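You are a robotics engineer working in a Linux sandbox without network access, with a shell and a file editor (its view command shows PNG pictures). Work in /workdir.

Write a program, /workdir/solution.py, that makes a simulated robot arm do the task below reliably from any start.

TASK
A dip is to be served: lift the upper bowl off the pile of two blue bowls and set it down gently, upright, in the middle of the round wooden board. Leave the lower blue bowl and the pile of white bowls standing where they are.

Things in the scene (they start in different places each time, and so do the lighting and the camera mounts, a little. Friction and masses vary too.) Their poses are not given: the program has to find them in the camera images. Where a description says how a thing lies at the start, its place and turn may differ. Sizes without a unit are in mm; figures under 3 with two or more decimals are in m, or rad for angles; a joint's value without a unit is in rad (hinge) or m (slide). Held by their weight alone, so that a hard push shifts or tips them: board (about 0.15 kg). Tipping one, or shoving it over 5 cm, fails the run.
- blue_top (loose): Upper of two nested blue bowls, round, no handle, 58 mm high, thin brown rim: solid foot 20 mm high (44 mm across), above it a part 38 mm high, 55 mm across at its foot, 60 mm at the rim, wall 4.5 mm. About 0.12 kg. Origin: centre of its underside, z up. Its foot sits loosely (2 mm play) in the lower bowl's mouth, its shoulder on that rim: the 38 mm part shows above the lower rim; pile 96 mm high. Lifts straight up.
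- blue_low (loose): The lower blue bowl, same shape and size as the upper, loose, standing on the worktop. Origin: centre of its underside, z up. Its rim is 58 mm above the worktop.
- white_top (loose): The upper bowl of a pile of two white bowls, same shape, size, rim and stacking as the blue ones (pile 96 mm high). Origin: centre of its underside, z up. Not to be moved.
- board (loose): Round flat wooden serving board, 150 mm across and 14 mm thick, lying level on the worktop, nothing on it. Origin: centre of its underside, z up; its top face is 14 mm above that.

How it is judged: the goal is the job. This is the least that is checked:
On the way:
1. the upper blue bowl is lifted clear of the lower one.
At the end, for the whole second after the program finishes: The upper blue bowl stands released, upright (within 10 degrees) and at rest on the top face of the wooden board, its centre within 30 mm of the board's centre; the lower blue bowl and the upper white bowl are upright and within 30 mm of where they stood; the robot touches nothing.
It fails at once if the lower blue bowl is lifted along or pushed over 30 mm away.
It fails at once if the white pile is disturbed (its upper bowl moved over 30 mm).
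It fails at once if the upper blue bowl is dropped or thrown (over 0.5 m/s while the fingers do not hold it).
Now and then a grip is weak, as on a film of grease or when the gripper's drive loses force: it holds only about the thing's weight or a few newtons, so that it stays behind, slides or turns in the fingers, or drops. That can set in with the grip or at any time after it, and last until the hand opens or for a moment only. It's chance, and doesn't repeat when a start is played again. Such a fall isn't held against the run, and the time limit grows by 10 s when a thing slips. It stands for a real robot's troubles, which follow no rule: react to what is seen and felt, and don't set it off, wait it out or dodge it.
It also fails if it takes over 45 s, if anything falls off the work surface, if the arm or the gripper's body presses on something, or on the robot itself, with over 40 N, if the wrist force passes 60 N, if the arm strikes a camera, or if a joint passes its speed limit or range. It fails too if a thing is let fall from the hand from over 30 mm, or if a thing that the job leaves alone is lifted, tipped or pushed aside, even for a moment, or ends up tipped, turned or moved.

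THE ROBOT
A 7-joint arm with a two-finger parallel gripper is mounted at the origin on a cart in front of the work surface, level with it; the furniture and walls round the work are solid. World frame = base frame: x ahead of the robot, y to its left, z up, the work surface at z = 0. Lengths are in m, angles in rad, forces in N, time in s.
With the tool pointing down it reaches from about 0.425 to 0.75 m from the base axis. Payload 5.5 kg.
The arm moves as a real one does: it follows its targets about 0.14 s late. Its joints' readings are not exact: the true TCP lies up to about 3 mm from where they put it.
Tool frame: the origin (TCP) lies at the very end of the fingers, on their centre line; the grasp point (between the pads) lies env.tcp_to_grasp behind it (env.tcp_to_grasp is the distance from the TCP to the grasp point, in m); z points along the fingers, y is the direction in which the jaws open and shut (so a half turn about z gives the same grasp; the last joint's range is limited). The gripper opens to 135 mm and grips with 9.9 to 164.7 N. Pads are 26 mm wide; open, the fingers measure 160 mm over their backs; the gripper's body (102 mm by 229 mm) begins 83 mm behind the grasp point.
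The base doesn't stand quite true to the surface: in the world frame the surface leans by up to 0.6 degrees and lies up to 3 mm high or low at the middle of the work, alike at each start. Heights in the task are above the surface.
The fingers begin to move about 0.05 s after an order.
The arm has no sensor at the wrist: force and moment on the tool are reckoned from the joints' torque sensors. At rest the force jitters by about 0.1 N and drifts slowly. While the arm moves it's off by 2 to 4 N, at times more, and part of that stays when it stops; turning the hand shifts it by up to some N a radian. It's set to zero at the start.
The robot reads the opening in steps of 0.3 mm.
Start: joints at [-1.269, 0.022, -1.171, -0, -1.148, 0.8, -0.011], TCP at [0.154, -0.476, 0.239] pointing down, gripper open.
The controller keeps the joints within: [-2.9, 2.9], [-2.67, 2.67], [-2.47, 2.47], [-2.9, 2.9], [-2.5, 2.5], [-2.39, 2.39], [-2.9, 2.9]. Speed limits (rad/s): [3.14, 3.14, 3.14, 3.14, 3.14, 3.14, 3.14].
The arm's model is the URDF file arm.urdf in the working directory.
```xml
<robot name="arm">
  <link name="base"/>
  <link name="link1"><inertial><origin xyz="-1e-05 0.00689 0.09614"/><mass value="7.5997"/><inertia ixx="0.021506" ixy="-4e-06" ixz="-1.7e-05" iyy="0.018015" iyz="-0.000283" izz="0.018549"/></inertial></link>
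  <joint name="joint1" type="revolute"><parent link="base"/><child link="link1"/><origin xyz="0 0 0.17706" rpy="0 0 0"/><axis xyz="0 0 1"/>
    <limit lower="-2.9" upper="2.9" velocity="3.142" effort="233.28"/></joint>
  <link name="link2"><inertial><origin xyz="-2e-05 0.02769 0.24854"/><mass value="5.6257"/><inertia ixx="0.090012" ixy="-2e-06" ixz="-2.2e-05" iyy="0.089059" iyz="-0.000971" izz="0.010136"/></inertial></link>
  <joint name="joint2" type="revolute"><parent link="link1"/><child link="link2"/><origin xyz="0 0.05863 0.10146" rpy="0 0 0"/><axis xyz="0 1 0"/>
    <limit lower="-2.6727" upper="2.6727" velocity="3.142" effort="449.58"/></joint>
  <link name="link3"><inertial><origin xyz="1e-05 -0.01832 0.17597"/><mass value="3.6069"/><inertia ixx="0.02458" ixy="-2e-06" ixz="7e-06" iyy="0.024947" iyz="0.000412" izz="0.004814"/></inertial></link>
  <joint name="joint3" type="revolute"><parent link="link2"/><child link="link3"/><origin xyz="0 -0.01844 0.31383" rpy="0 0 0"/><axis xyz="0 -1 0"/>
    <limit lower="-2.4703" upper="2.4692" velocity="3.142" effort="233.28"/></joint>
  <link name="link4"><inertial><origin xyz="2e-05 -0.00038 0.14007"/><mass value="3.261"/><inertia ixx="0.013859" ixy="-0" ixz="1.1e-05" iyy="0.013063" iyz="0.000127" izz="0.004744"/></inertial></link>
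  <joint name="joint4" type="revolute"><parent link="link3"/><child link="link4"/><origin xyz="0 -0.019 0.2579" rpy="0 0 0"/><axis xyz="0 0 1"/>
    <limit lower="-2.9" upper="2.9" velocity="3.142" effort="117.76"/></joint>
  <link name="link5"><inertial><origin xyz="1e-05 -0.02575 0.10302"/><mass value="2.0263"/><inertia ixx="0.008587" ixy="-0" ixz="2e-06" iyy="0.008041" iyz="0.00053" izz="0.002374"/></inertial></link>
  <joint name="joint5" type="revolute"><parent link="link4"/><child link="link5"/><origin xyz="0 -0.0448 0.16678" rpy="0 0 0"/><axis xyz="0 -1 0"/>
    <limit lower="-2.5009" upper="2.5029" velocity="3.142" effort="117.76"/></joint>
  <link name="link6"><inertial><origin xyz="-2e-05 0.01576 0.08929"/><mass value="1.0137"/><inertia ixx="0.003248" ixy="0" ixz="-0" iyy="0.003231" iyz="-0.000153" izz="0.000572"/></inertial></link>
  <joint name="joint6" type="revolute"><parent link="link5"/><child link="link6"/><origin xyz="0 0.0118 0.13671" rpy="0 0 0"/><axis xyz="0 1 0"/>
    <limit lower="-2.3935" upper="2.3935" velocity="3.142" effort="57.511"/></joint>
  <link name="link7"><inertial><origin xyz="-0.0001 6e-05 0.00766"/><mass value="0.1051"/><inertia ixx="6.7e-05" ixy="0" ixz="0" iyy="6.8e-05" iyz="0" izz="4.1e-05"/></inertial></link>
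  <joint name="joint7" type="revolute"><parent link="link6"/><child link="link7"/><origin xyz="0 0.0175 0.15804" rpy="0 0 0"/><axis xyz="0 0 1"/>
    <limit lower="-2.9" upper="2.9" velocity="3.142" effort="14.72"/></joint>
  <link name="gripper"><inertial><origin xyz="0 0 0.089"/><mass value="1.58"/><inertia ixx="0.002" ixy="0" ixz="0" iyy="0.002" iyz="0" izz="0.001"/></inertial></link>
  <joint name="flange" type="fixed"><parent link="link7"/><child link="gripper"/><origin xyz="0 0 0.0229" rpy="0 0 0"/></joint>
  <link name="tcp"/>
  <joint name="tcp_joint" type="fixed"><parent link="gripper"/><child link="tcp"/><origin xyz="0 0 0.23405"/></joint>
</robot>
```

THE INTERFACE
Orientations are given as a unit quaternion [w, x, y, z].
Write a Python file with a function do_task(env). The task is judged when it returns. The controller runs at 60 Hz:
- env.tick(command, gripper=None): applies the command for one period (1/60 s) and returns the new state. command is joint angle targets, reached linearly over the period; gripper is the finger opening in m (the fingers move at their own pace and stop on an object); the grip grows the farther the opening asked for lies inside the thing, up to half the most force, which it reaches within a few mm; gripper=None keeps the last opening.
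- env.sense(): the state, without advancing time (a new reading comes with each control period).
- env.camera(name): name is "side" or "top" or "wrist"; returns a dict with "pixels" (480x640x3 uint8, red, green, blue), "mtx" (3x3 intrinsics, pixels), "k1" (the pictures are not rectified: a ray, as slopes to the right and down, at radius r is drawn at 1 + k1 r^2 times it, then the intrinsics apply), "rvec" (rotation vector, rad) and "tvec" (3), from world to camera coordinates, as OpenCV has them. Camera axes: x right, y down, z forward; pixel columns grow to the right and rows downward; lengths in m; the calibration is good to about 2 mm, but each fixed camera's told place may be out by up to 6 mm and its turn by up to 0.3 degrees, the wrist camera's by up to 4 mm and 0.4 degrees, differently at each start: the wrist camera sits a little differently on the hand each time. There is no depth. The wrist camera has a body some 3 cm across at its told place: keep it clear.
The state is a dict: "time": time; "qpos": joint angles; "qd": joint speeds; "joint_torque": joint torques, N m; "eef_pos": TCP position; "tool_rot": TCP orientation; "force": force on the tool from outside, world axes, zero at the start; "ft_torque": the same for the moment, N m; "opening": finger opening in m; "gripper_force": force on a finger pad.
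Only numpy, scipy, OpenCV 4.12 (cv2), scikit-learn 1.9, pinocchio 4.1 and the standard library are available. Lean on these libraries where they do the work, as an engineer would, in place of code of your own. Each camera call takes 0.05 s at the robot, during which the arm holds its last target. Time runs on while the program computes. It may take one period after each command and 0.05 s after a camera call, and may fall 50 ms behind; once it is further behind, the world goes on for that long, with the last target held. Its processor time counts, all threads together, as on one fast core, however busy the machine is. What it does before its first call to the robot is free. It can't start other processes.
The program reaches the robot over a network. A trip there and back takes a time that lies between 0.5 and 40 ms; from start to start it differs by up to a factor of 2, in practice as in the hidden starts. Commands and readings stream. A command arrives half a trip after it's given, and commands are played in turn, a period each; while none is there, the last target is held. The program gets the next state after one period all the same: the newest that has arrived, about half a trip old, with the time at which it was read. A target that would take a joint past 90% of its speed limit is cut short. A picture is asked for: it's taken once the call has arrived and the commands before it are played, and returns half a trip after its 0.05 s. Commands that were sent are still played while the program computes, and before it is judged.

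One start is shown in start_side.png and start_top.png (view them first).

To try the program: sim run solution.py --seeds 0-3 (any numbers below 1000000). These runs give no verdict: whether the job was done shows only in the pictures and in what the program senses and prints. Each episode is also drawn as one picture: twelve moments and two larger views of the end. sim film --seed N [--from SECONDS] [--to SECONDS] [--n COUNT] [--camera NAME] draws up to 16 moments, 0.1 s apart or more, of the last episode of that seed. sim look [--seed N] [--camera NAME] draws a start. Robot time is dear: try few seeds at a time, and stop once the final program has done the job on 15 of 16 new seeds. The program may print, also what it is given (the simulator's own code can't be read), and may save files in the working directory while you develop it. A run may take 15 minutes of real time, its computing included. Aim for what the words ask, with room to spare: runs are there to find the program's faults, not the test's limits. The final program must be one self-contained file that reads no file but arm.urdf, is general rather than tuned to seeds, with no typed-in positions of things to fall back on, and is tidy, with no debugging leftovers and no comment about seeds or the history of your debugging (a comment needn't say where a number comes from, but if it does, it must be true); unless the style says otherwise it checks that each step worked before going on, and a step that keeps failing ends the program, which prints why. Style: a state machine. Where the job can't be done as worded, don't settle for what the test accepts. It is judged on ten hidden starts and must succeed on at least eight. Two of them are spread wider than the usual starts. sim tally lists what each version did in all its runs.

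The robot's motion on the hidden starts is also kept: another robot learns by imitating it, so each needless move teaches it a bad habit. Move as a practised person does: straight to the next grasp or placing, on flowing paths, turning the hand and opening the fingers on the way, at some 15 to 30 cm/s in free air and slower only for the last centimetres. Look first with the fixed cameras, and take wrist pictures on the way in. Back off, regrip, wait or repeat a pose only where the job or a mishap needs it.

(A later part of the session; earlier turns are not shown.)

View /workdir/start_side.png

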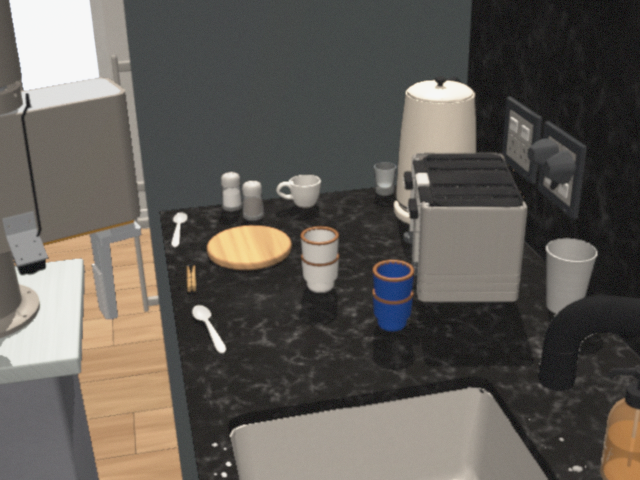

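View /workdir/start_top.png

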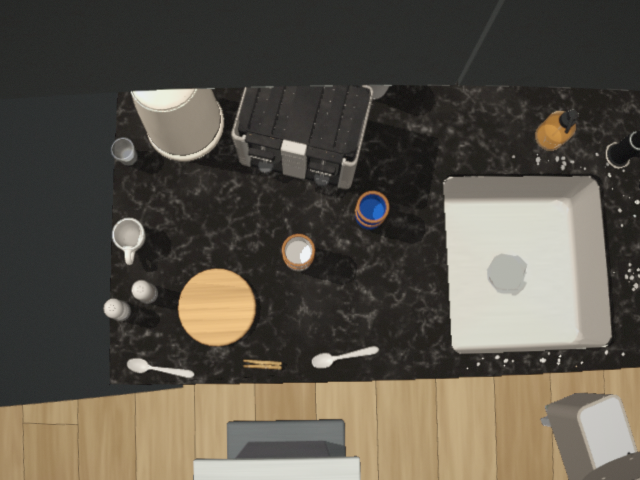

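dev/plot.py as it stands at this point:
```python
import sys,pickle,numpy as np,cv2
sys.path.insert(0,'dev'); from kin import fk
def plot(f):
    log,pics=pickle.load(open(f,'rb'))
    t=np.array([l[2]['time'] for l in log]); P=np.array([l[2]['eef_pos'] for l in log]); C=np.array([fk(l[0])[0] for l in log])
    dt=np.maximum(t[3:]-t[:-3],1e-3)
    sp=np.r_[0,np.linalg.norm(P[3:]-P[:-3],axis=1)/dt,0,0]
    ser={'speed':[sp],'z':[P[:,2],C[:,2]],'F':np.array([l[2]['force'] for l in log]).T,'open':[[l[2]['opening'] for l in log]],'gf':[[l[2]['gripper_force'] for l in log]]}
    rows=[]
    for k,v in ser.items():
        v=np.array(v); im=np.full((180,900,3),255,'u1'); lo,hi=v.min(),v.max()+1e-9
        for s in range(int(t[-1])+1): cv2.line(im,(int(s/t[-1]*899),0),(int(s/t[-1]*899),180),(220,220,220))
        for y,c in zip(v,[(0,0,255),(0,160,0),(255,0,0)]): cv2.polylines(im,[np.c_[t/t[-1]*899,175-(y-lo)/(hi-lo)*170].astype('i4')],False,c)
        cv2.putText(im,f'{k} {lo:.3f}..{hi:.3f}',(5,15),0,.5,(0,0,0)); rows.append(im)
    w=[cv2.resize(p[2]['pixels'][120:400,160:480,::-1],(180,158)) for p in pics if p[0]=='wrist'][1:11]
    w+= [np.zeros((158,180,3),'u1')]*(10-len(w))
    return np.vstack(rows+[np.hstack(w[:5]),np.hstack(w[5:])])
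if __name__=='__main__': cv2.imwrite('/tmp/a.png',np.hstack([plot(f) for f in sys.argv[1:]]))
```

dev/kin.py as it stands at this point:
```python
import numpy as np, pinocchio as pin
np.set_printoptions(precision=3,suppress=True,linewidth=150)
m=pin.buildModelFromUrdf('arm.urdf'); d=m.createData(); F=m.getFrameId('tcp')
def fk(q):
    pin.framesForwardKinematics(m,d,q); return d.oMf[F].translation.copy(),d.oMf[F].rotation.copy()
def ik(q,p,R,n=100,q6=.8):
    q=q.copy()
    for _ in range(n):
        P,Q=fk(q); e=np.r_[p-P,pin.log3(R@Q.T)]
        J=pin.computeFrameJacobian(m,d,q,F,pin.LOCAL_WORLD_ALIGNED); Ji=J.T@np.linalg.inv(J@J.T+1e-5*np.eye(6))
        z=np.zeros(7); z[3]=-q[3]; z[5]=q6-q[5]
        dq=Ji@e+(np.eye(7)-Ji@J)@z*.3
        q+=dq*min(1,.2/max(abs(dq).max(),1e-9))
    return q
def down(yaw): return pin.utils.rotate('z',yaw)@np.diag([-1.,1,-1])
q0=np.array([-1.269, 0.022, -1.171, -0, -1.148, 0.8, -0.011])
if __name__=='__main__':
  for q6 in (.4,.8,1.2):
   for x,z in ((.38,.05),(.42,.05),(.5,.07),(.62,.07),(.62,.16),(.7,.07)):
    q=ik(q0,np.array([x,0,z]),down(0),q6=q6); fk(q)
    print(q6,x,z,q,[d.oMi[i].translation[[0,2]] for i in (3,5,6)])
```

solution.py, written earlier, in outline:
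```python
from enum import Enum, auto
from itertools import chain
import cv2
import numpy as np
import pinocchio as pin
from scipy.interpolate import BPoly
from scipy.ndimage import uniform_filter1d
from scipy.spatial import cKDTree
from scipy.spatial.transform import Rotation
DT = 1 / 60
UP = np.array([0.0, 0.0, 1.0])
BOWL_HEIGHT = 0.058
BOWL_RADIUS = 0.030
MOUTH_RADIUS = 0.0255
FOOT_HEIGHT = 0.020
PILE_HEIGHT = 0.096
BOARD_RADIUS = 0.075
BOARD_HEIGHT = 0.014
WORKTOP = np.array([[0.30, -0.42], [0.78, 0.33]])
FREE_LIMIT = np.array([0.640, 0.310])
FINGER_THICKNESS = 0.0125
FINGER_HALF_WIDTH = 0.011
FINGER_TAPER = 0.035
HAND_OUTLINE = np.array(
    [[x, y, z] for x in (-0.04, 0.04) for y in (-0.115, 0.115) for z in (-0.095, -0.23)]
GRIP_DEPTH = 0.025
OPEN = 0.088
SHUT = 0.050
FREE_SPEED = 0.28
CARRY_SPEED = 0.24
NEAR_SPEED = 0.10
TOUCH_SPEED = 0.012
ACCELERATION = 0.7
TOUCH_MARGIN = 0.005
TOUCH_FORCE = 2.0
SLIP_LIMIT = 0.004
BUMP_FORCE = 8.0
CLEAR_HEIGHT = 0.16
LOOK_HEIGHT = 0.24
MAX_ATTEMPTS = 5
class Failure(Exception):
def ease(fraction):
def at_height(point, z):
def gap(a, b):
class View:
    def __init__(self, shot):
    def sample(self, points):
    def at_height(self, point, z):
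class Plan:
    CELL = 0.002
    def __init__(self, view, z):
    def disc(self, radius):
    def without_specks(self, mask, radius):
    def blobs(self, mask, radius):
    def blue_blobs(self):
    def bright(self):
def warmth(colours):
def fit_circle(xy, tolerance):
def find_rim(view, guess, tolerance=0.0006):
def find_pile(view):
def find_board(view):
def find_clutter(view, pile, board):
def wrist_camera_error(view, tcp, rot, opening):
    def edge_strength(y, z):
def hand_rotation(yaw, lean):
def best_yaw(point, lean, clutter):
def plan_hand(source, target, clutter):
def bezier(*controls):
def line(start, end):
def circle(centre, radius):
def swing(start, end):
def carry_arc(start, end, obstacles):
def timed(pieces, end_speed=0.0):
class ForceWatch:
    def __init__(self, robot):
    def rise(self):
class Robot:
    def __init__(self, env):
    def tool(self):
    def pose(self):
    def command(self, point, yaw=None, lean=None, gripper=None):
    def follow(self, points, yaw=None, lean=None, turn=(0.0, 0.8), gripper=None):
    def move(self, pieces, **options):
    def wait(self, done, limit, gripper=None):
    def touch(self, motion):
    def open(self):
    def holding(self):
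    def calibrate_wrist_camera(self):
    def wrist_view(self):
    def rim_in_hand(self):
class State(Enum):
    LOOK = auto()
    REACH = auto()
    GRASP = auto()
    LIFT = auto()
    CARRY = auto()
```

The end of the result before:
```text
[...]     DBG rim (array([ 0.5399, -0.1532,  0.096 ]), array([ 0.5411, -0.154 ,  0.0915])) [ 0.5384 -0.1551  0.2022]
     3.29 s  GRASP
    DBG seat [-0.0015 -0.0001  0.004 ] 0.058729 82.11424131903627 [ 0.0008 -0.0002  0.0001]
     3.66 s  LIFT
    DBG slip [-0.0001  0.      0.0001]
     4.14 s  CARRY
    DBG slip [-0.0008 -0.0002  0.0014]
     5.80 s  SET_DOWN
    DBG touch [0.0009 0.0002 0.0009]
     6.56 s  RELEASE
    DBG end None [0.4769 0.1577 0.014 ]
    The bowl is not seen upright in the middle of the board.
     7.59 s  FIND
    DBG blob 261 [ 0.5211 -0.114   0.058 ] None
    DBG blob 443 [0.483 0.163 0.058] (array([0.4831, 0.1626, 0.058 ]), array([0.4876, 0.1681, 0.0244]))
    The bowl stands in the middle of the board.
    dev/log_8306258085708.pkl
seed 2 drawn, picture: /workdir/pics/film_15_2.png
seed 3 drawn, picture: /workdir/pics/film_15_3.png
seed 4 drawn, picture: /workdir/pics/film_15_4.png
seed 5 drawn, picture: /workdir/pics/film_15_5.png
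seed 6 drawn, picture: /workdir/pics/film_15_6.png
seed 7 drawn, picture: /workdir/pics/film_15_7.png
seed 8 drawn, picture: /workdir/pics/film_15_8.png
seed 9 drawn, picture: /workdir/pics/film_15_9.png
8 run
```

```bash
cd /workdir; python dev/plot.py dev/log_8306258085708.pkl dev/log_8283020493594.pkl
python - <<'E'
import pickle,numpy as np,sys,cv2
sys.path.insert(0,'dev'); from kin import fk
np.set_printoptions(precision=4)
for f,a in(('dev/log_8240383188604.pkl',7.0),('dev/log_8273004322917.pkl',6.5)):
  for q,g,s in pickle.load(open(f,'rb'))[0]:
    if a<s['time']<a+.45: print(f"{s['time']:.3f} {fk(q)[0][2]:.4f} {s['eef_pos'][2]:.4f}",s['force'],s['opening'])
a=pickle.load(open('dev/log_8230784773465.pkl','rb'))[1]; b=pickle.load(open('dev/log_8306258085708.pkl','rb'))[1]
cv2.imwrite('/tmp/b.png',np.vstack([cv2.resize(a[1][2]['pixels'][220:400,100:500],(1280,576)),np.hstack([b[6][2]['pixels'],b[7][2]['pixels']])])[...,::-1])
E
```

View /tmp/a.png

View /tmp/b.png

```text
7.008 0.0493 0.0515 [-0.693   0.5013  0.4917] 0.060414999999999996
7.025 0.0491 0.0510 [-0.7988  0.6629  0.14  ] 0.060414999999999996
7.042 0.0489 0.0505 [-0.242   0.509  -0.0049] 0.060414999999999996
7.058 0.0487 0.0501 [0.0144 0.2748 0.0291] 0.060414999999999996
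7.075 0.0485 0.0497 [-0.1162  0.0808 -0.3297] 0.060414999999999996
7.092 0.0483 0.0493 [-0.4011  0.0579  0.0793] 0.060414999999999996
7.108 0.0481 0.0489 [-0.5039  0.1753  0.1018] 0.060414999999999996
7.125 0.0479 0.0485 [-0.4149  0.5418  0.1978] 0.060414999999999996
7.142 0.0477 0.0481 [0.0465 0.9895 0.1711] 0.060414999999999996
7.158 0.0475 0.0477 [-0.1702  0.6979  0.2102] 0.060414999999999996
7.175 0.0473 0.0473 [-0.3766  0.8521  0.3588] 0.060414999999999996
7.192 0.0471 0.0471 [-1.4121  2.3764 16.8883] 0.060414999999999996
7.208 0.0473 0.0470 [-3.1027  3.2448 26.2559] 0.060414999999999996
7.225 0.0473 0.0470 [-3.5678  3.5465 26.3147] 0.060414999999999996
7.242 0.0473 0.0470 [-4.3745  3.8969 31.0225] 0.060414999999999996
7.258 0.0473 0.0470 [-4.9777  4.2341 33.9098] 0.060414999999999996
7.275 0.0473 0.0470 [-5.165   4.1833 32.064 ] 0.060414999999999996
7.292 0.0473 0.0470 [-6.1633  2.5133 28.9323] 0.060696
7.308 0.0473 0.0467 [ 0.5127 -0.0548  4.0207] 0.06182
7.325 0.0473 0.0461 [-1.1443  1.1788  1.4165] 0.063787
7.342 0.0473 0.0456 [-0.7647  1.1867  1.1593] 0.066035
7.358 0.0473 0.0451 [-0.3268  1.4468  1.3253] 0.068564
7.375 0.0473 0.0448 [-0.2334  1.5583  1.4097] 0.07137399999999999
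7.392 0.0474 0.0445 [0.0556 1.4678 1.3352] 0.074465
7.408 0.0475 0.0442 [0.0094 1.336  1.8669] 0.077556
7.425 0.0477 0.0440 [0.3009 1.1159 0.597 ] 0.08036599999999999
7.442 0.0479 0.0439 [0.1169 1.1991 0.9889] 0.08261399999999999
6.508 0.0488 0.0521 [-2.1961  0.38    0.6158] 0.058448
6.525 0.0486 0.0515 [-1.8816  0.4223  0.6226] 0.058448
6.542 0.0484 0.0510 [-1.676   0.5715  0.6728] 0.058448
6.558 0.0482 0.0504 [-1.9894  0.4659  1.0006] 0.058448
6.575 0.0480 0.0499 [-2.0197  0.3281  1.14  ] 0.058448
6.592 0.0478 0.0494 [-1.8803  0.3105  1.5022] 0.058448
6.608 0.0476 0.0489 [-1.7365  0.2799  1.9108] 0.058448
6.625 0.0474 0.0484 [-1.6442  0.1481  1.4124] 0.058448
6.642 0.0472 0.0479 [-0.8282  0.3354  1.5386] 0.058448
6.658 0.0470 0.0475 [-0.7738  0.71    1.5547] 0.058448
6.675 0.0468 0.0470 [-0.6614  0.9109  1.3178] 0.058448
6.692 0.0466 0.0466 [-0.7323  1.406   0.9939] 0.058448
6.708 0.0464 0.0465 [-2.3956  0.2503 14.4749] 0.058448
6.725 0.0467 0.0465 [-5.6068 -1.1674 26.711 ] 0.058448
6.742 0.0467 0.0465 [-5.449  -0.8638 28.2562] 0.058448
6.758 0.0467 0.0465 [-6.0284 -0.8746 29.5702] 0.058448
6.775 0.0467 0.0464 [-6.17   -0.7337 28.2368] 0.058448
6.792 0.0467 0.0464 [-6.1643 -0.7767 28.506 ] 0.058448
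6.808 0.0467 0.0464 [-4.7652 -1.6397 24.1645] 0.058729
6.825 0.0467 0.0461 [-0.3985  1.4389  3.7517] 0.059853
6.842 0.0467 0.0456 [-0.8047  1.6013  1.5821] 0.061538999999999996
6.858 0.0467 0.0450 [-1.0138  0.7513  1.7987] 0.064068
6.875 0.0467 0.0446 [-1.0346  1.2472  1.708 ] 0.066597
6.892 0.0467 0.0442 [-0.8532  0.9307  1.5868] 0.069407
6.908 0.0467 0.0438 [-1.2853  1.2356  1.7587] 0.072498
6.925 0.0468 0.0436 [-1.4235  0.8389  0.9668] 0.075589
6.942 0.0469 0.0435 [-1.3679  0.3857  1.3971] 0.07868
```

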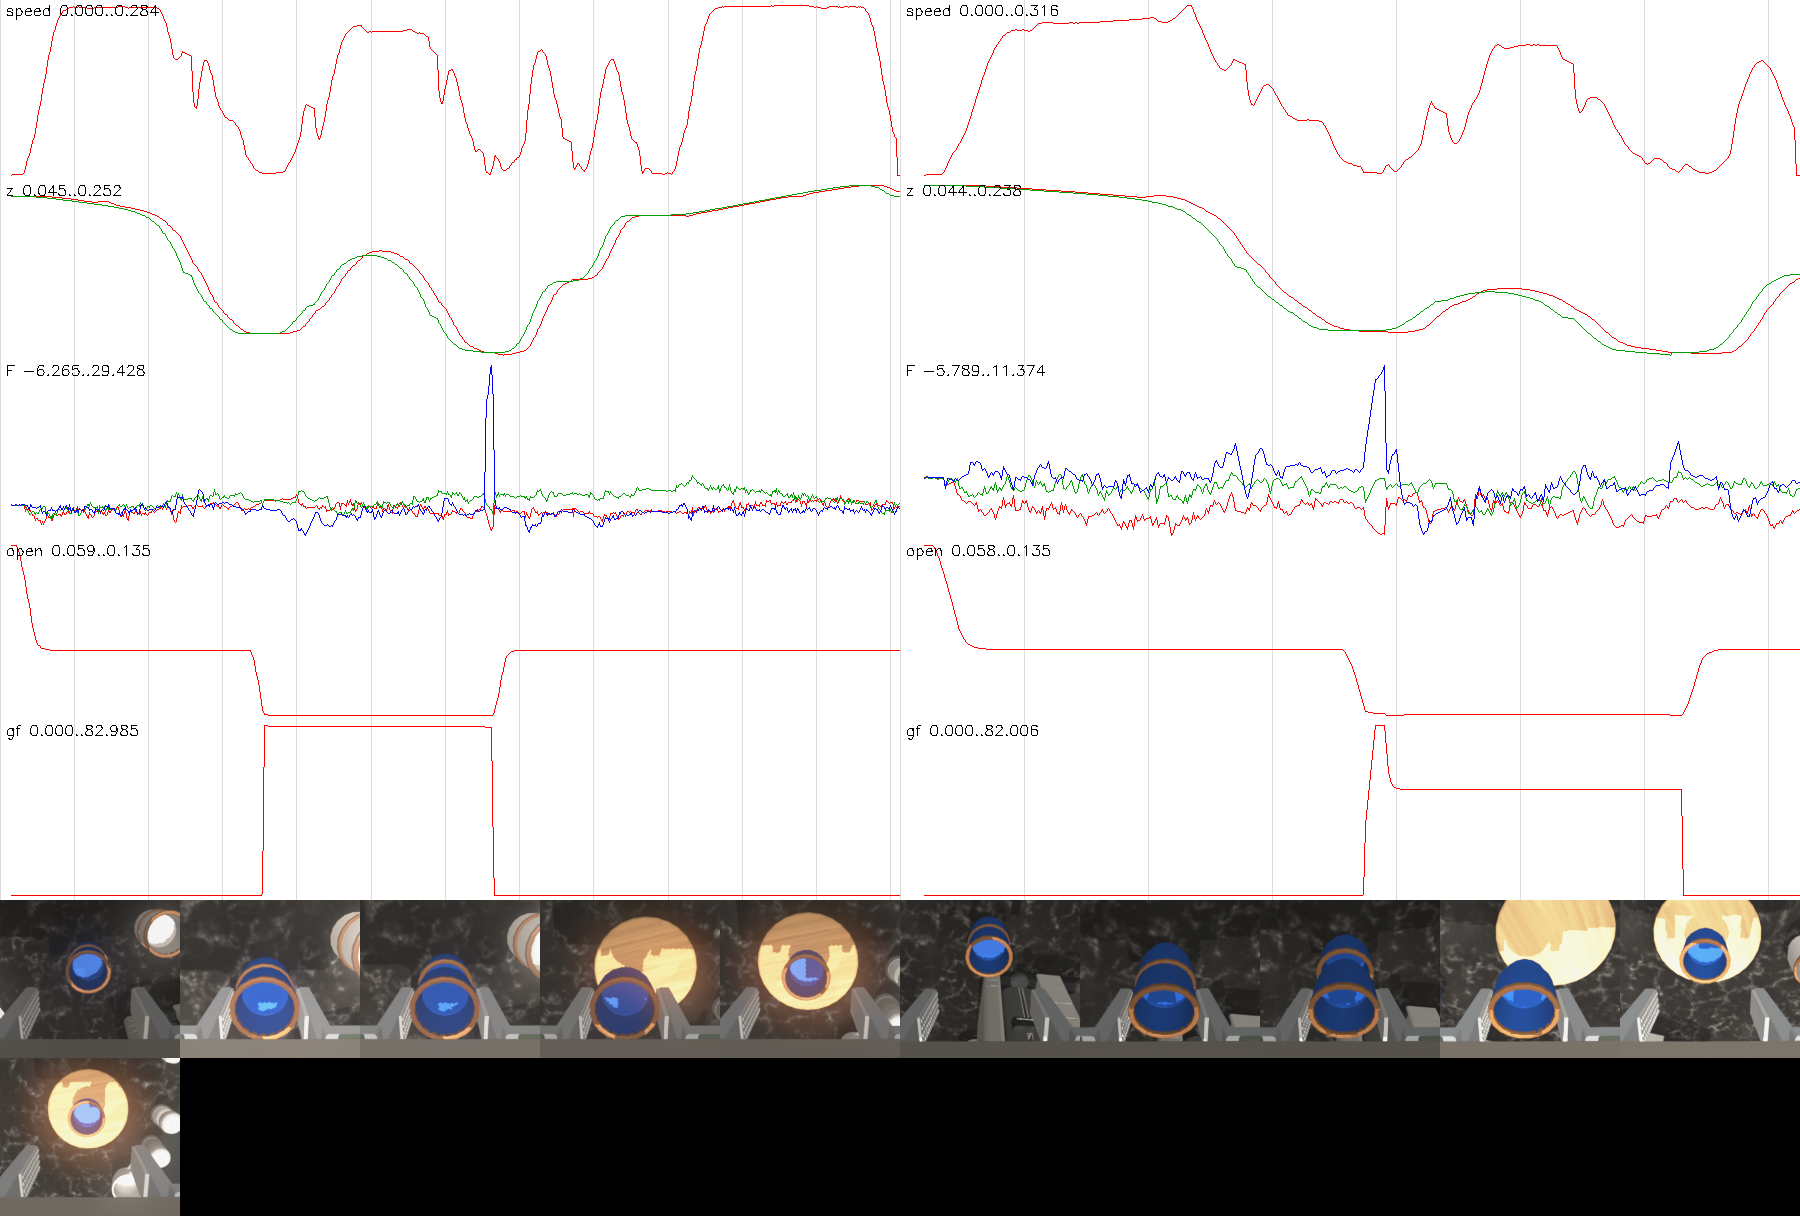

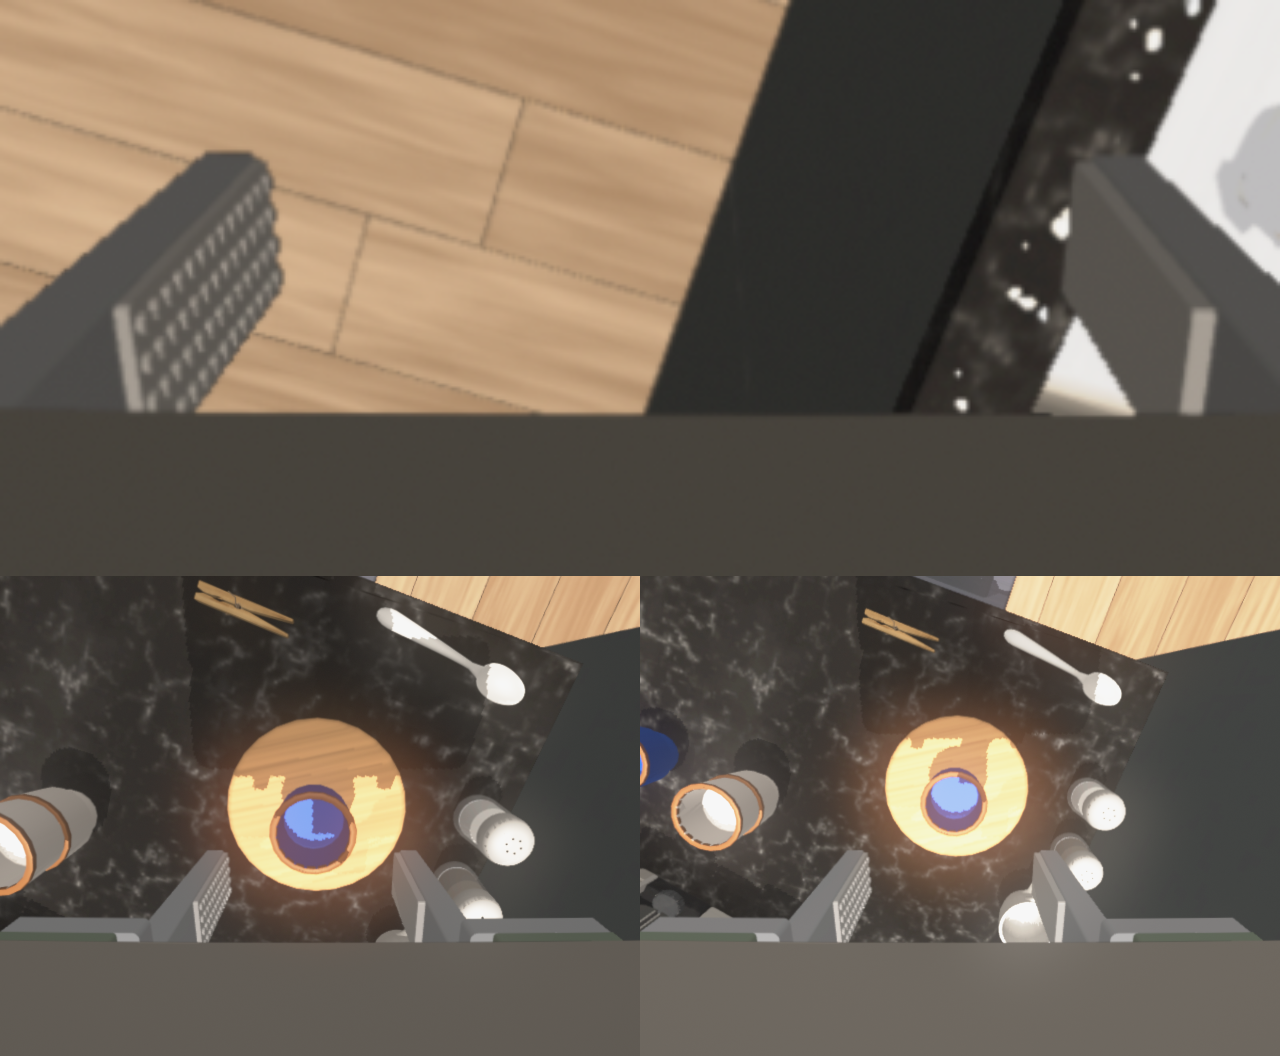

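```bash
cd /workdir; cat > dev/dyn.py <<'E'
import sys,glob,pickle,numpy as np,cv2
sys.path[:0]=['dev','.']; from kin import fk
import solution as S
from scipy.spatial.transform import Rotation as Ro
rows=[]
for f in ['dev/log_8240383188604.pkl','dev/log_8273004322917.pkl','dev/log_8288452040612.pkl']:
    log,pics=pickle.load(open(f,'rb'))
    t=np.array([l[2]['time'] for l in log]); Q=np.array([l[2]['qpos'] for l in log]); C=np.array([l[0] for l in log])
    Cd=np.array([np.interp(t-.14,t,c) for c in C.T]).T
    E=np.array([fk(a)[0]-fk(b)[0] for a,b in zip(Q,Cd)])
    out=[]
    for v in (E.T*1000,(Q-Cd).T*1000,np.gradient(Cd,axis=0).T*60):
        im=np.full((300,640,3),255,'u1'); m=abs(v).max(); cv2.line(im,(0,150),(640,150),(0,0,0))
        for y,c in zip(v,[(0,0,255),(0,160,0),(255,0,0),(0,0,0),(255,0,255),(0,160,255),(200,200,0)]): cv2.polylines(im,[np.c_[t*75,150-y/m*145].astype('i4')],False,c)
        cv2.putText(im,f'{m:.2f}',(5,15),0,.5,(0,0,0)); out.append(im)
    rows.append(np.vstack(out))
log,pics=pickle.load(open('dev/log_8230784773465.pkl','rb'))
s=log[0][2]; v=S.View(pics[1][2]); R=Ro.from_quat(s['tool_rot'],scalar_first=True).as_matrix()
y,z=np.meshgrid(np.arange(-.12,.12,.000125),np.arange(.016,-.04,-.000125))
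im=v.sample(s['eef_pos']+np.dstack([y*0+.011,y,z])@R.T).astype('u1')[...,::-1].copy()
for k in (-.08,.08): im[:,int((k+.12)/.000125)]=(0,255,0)
im[128]=(0,255,0)
cv2.imwrite('/tmp/a.png',np.vstack([np.hstack(rows),im[:,:1920]]))
print(s['opening'],S.wrist_camera_error(v,s['eef_pos'],R,s['opening']))
E
python dev/dyn.py
```

View /tmp/a.png

```text
0.135161 [ 0.002 -0.007 -0.008]
```

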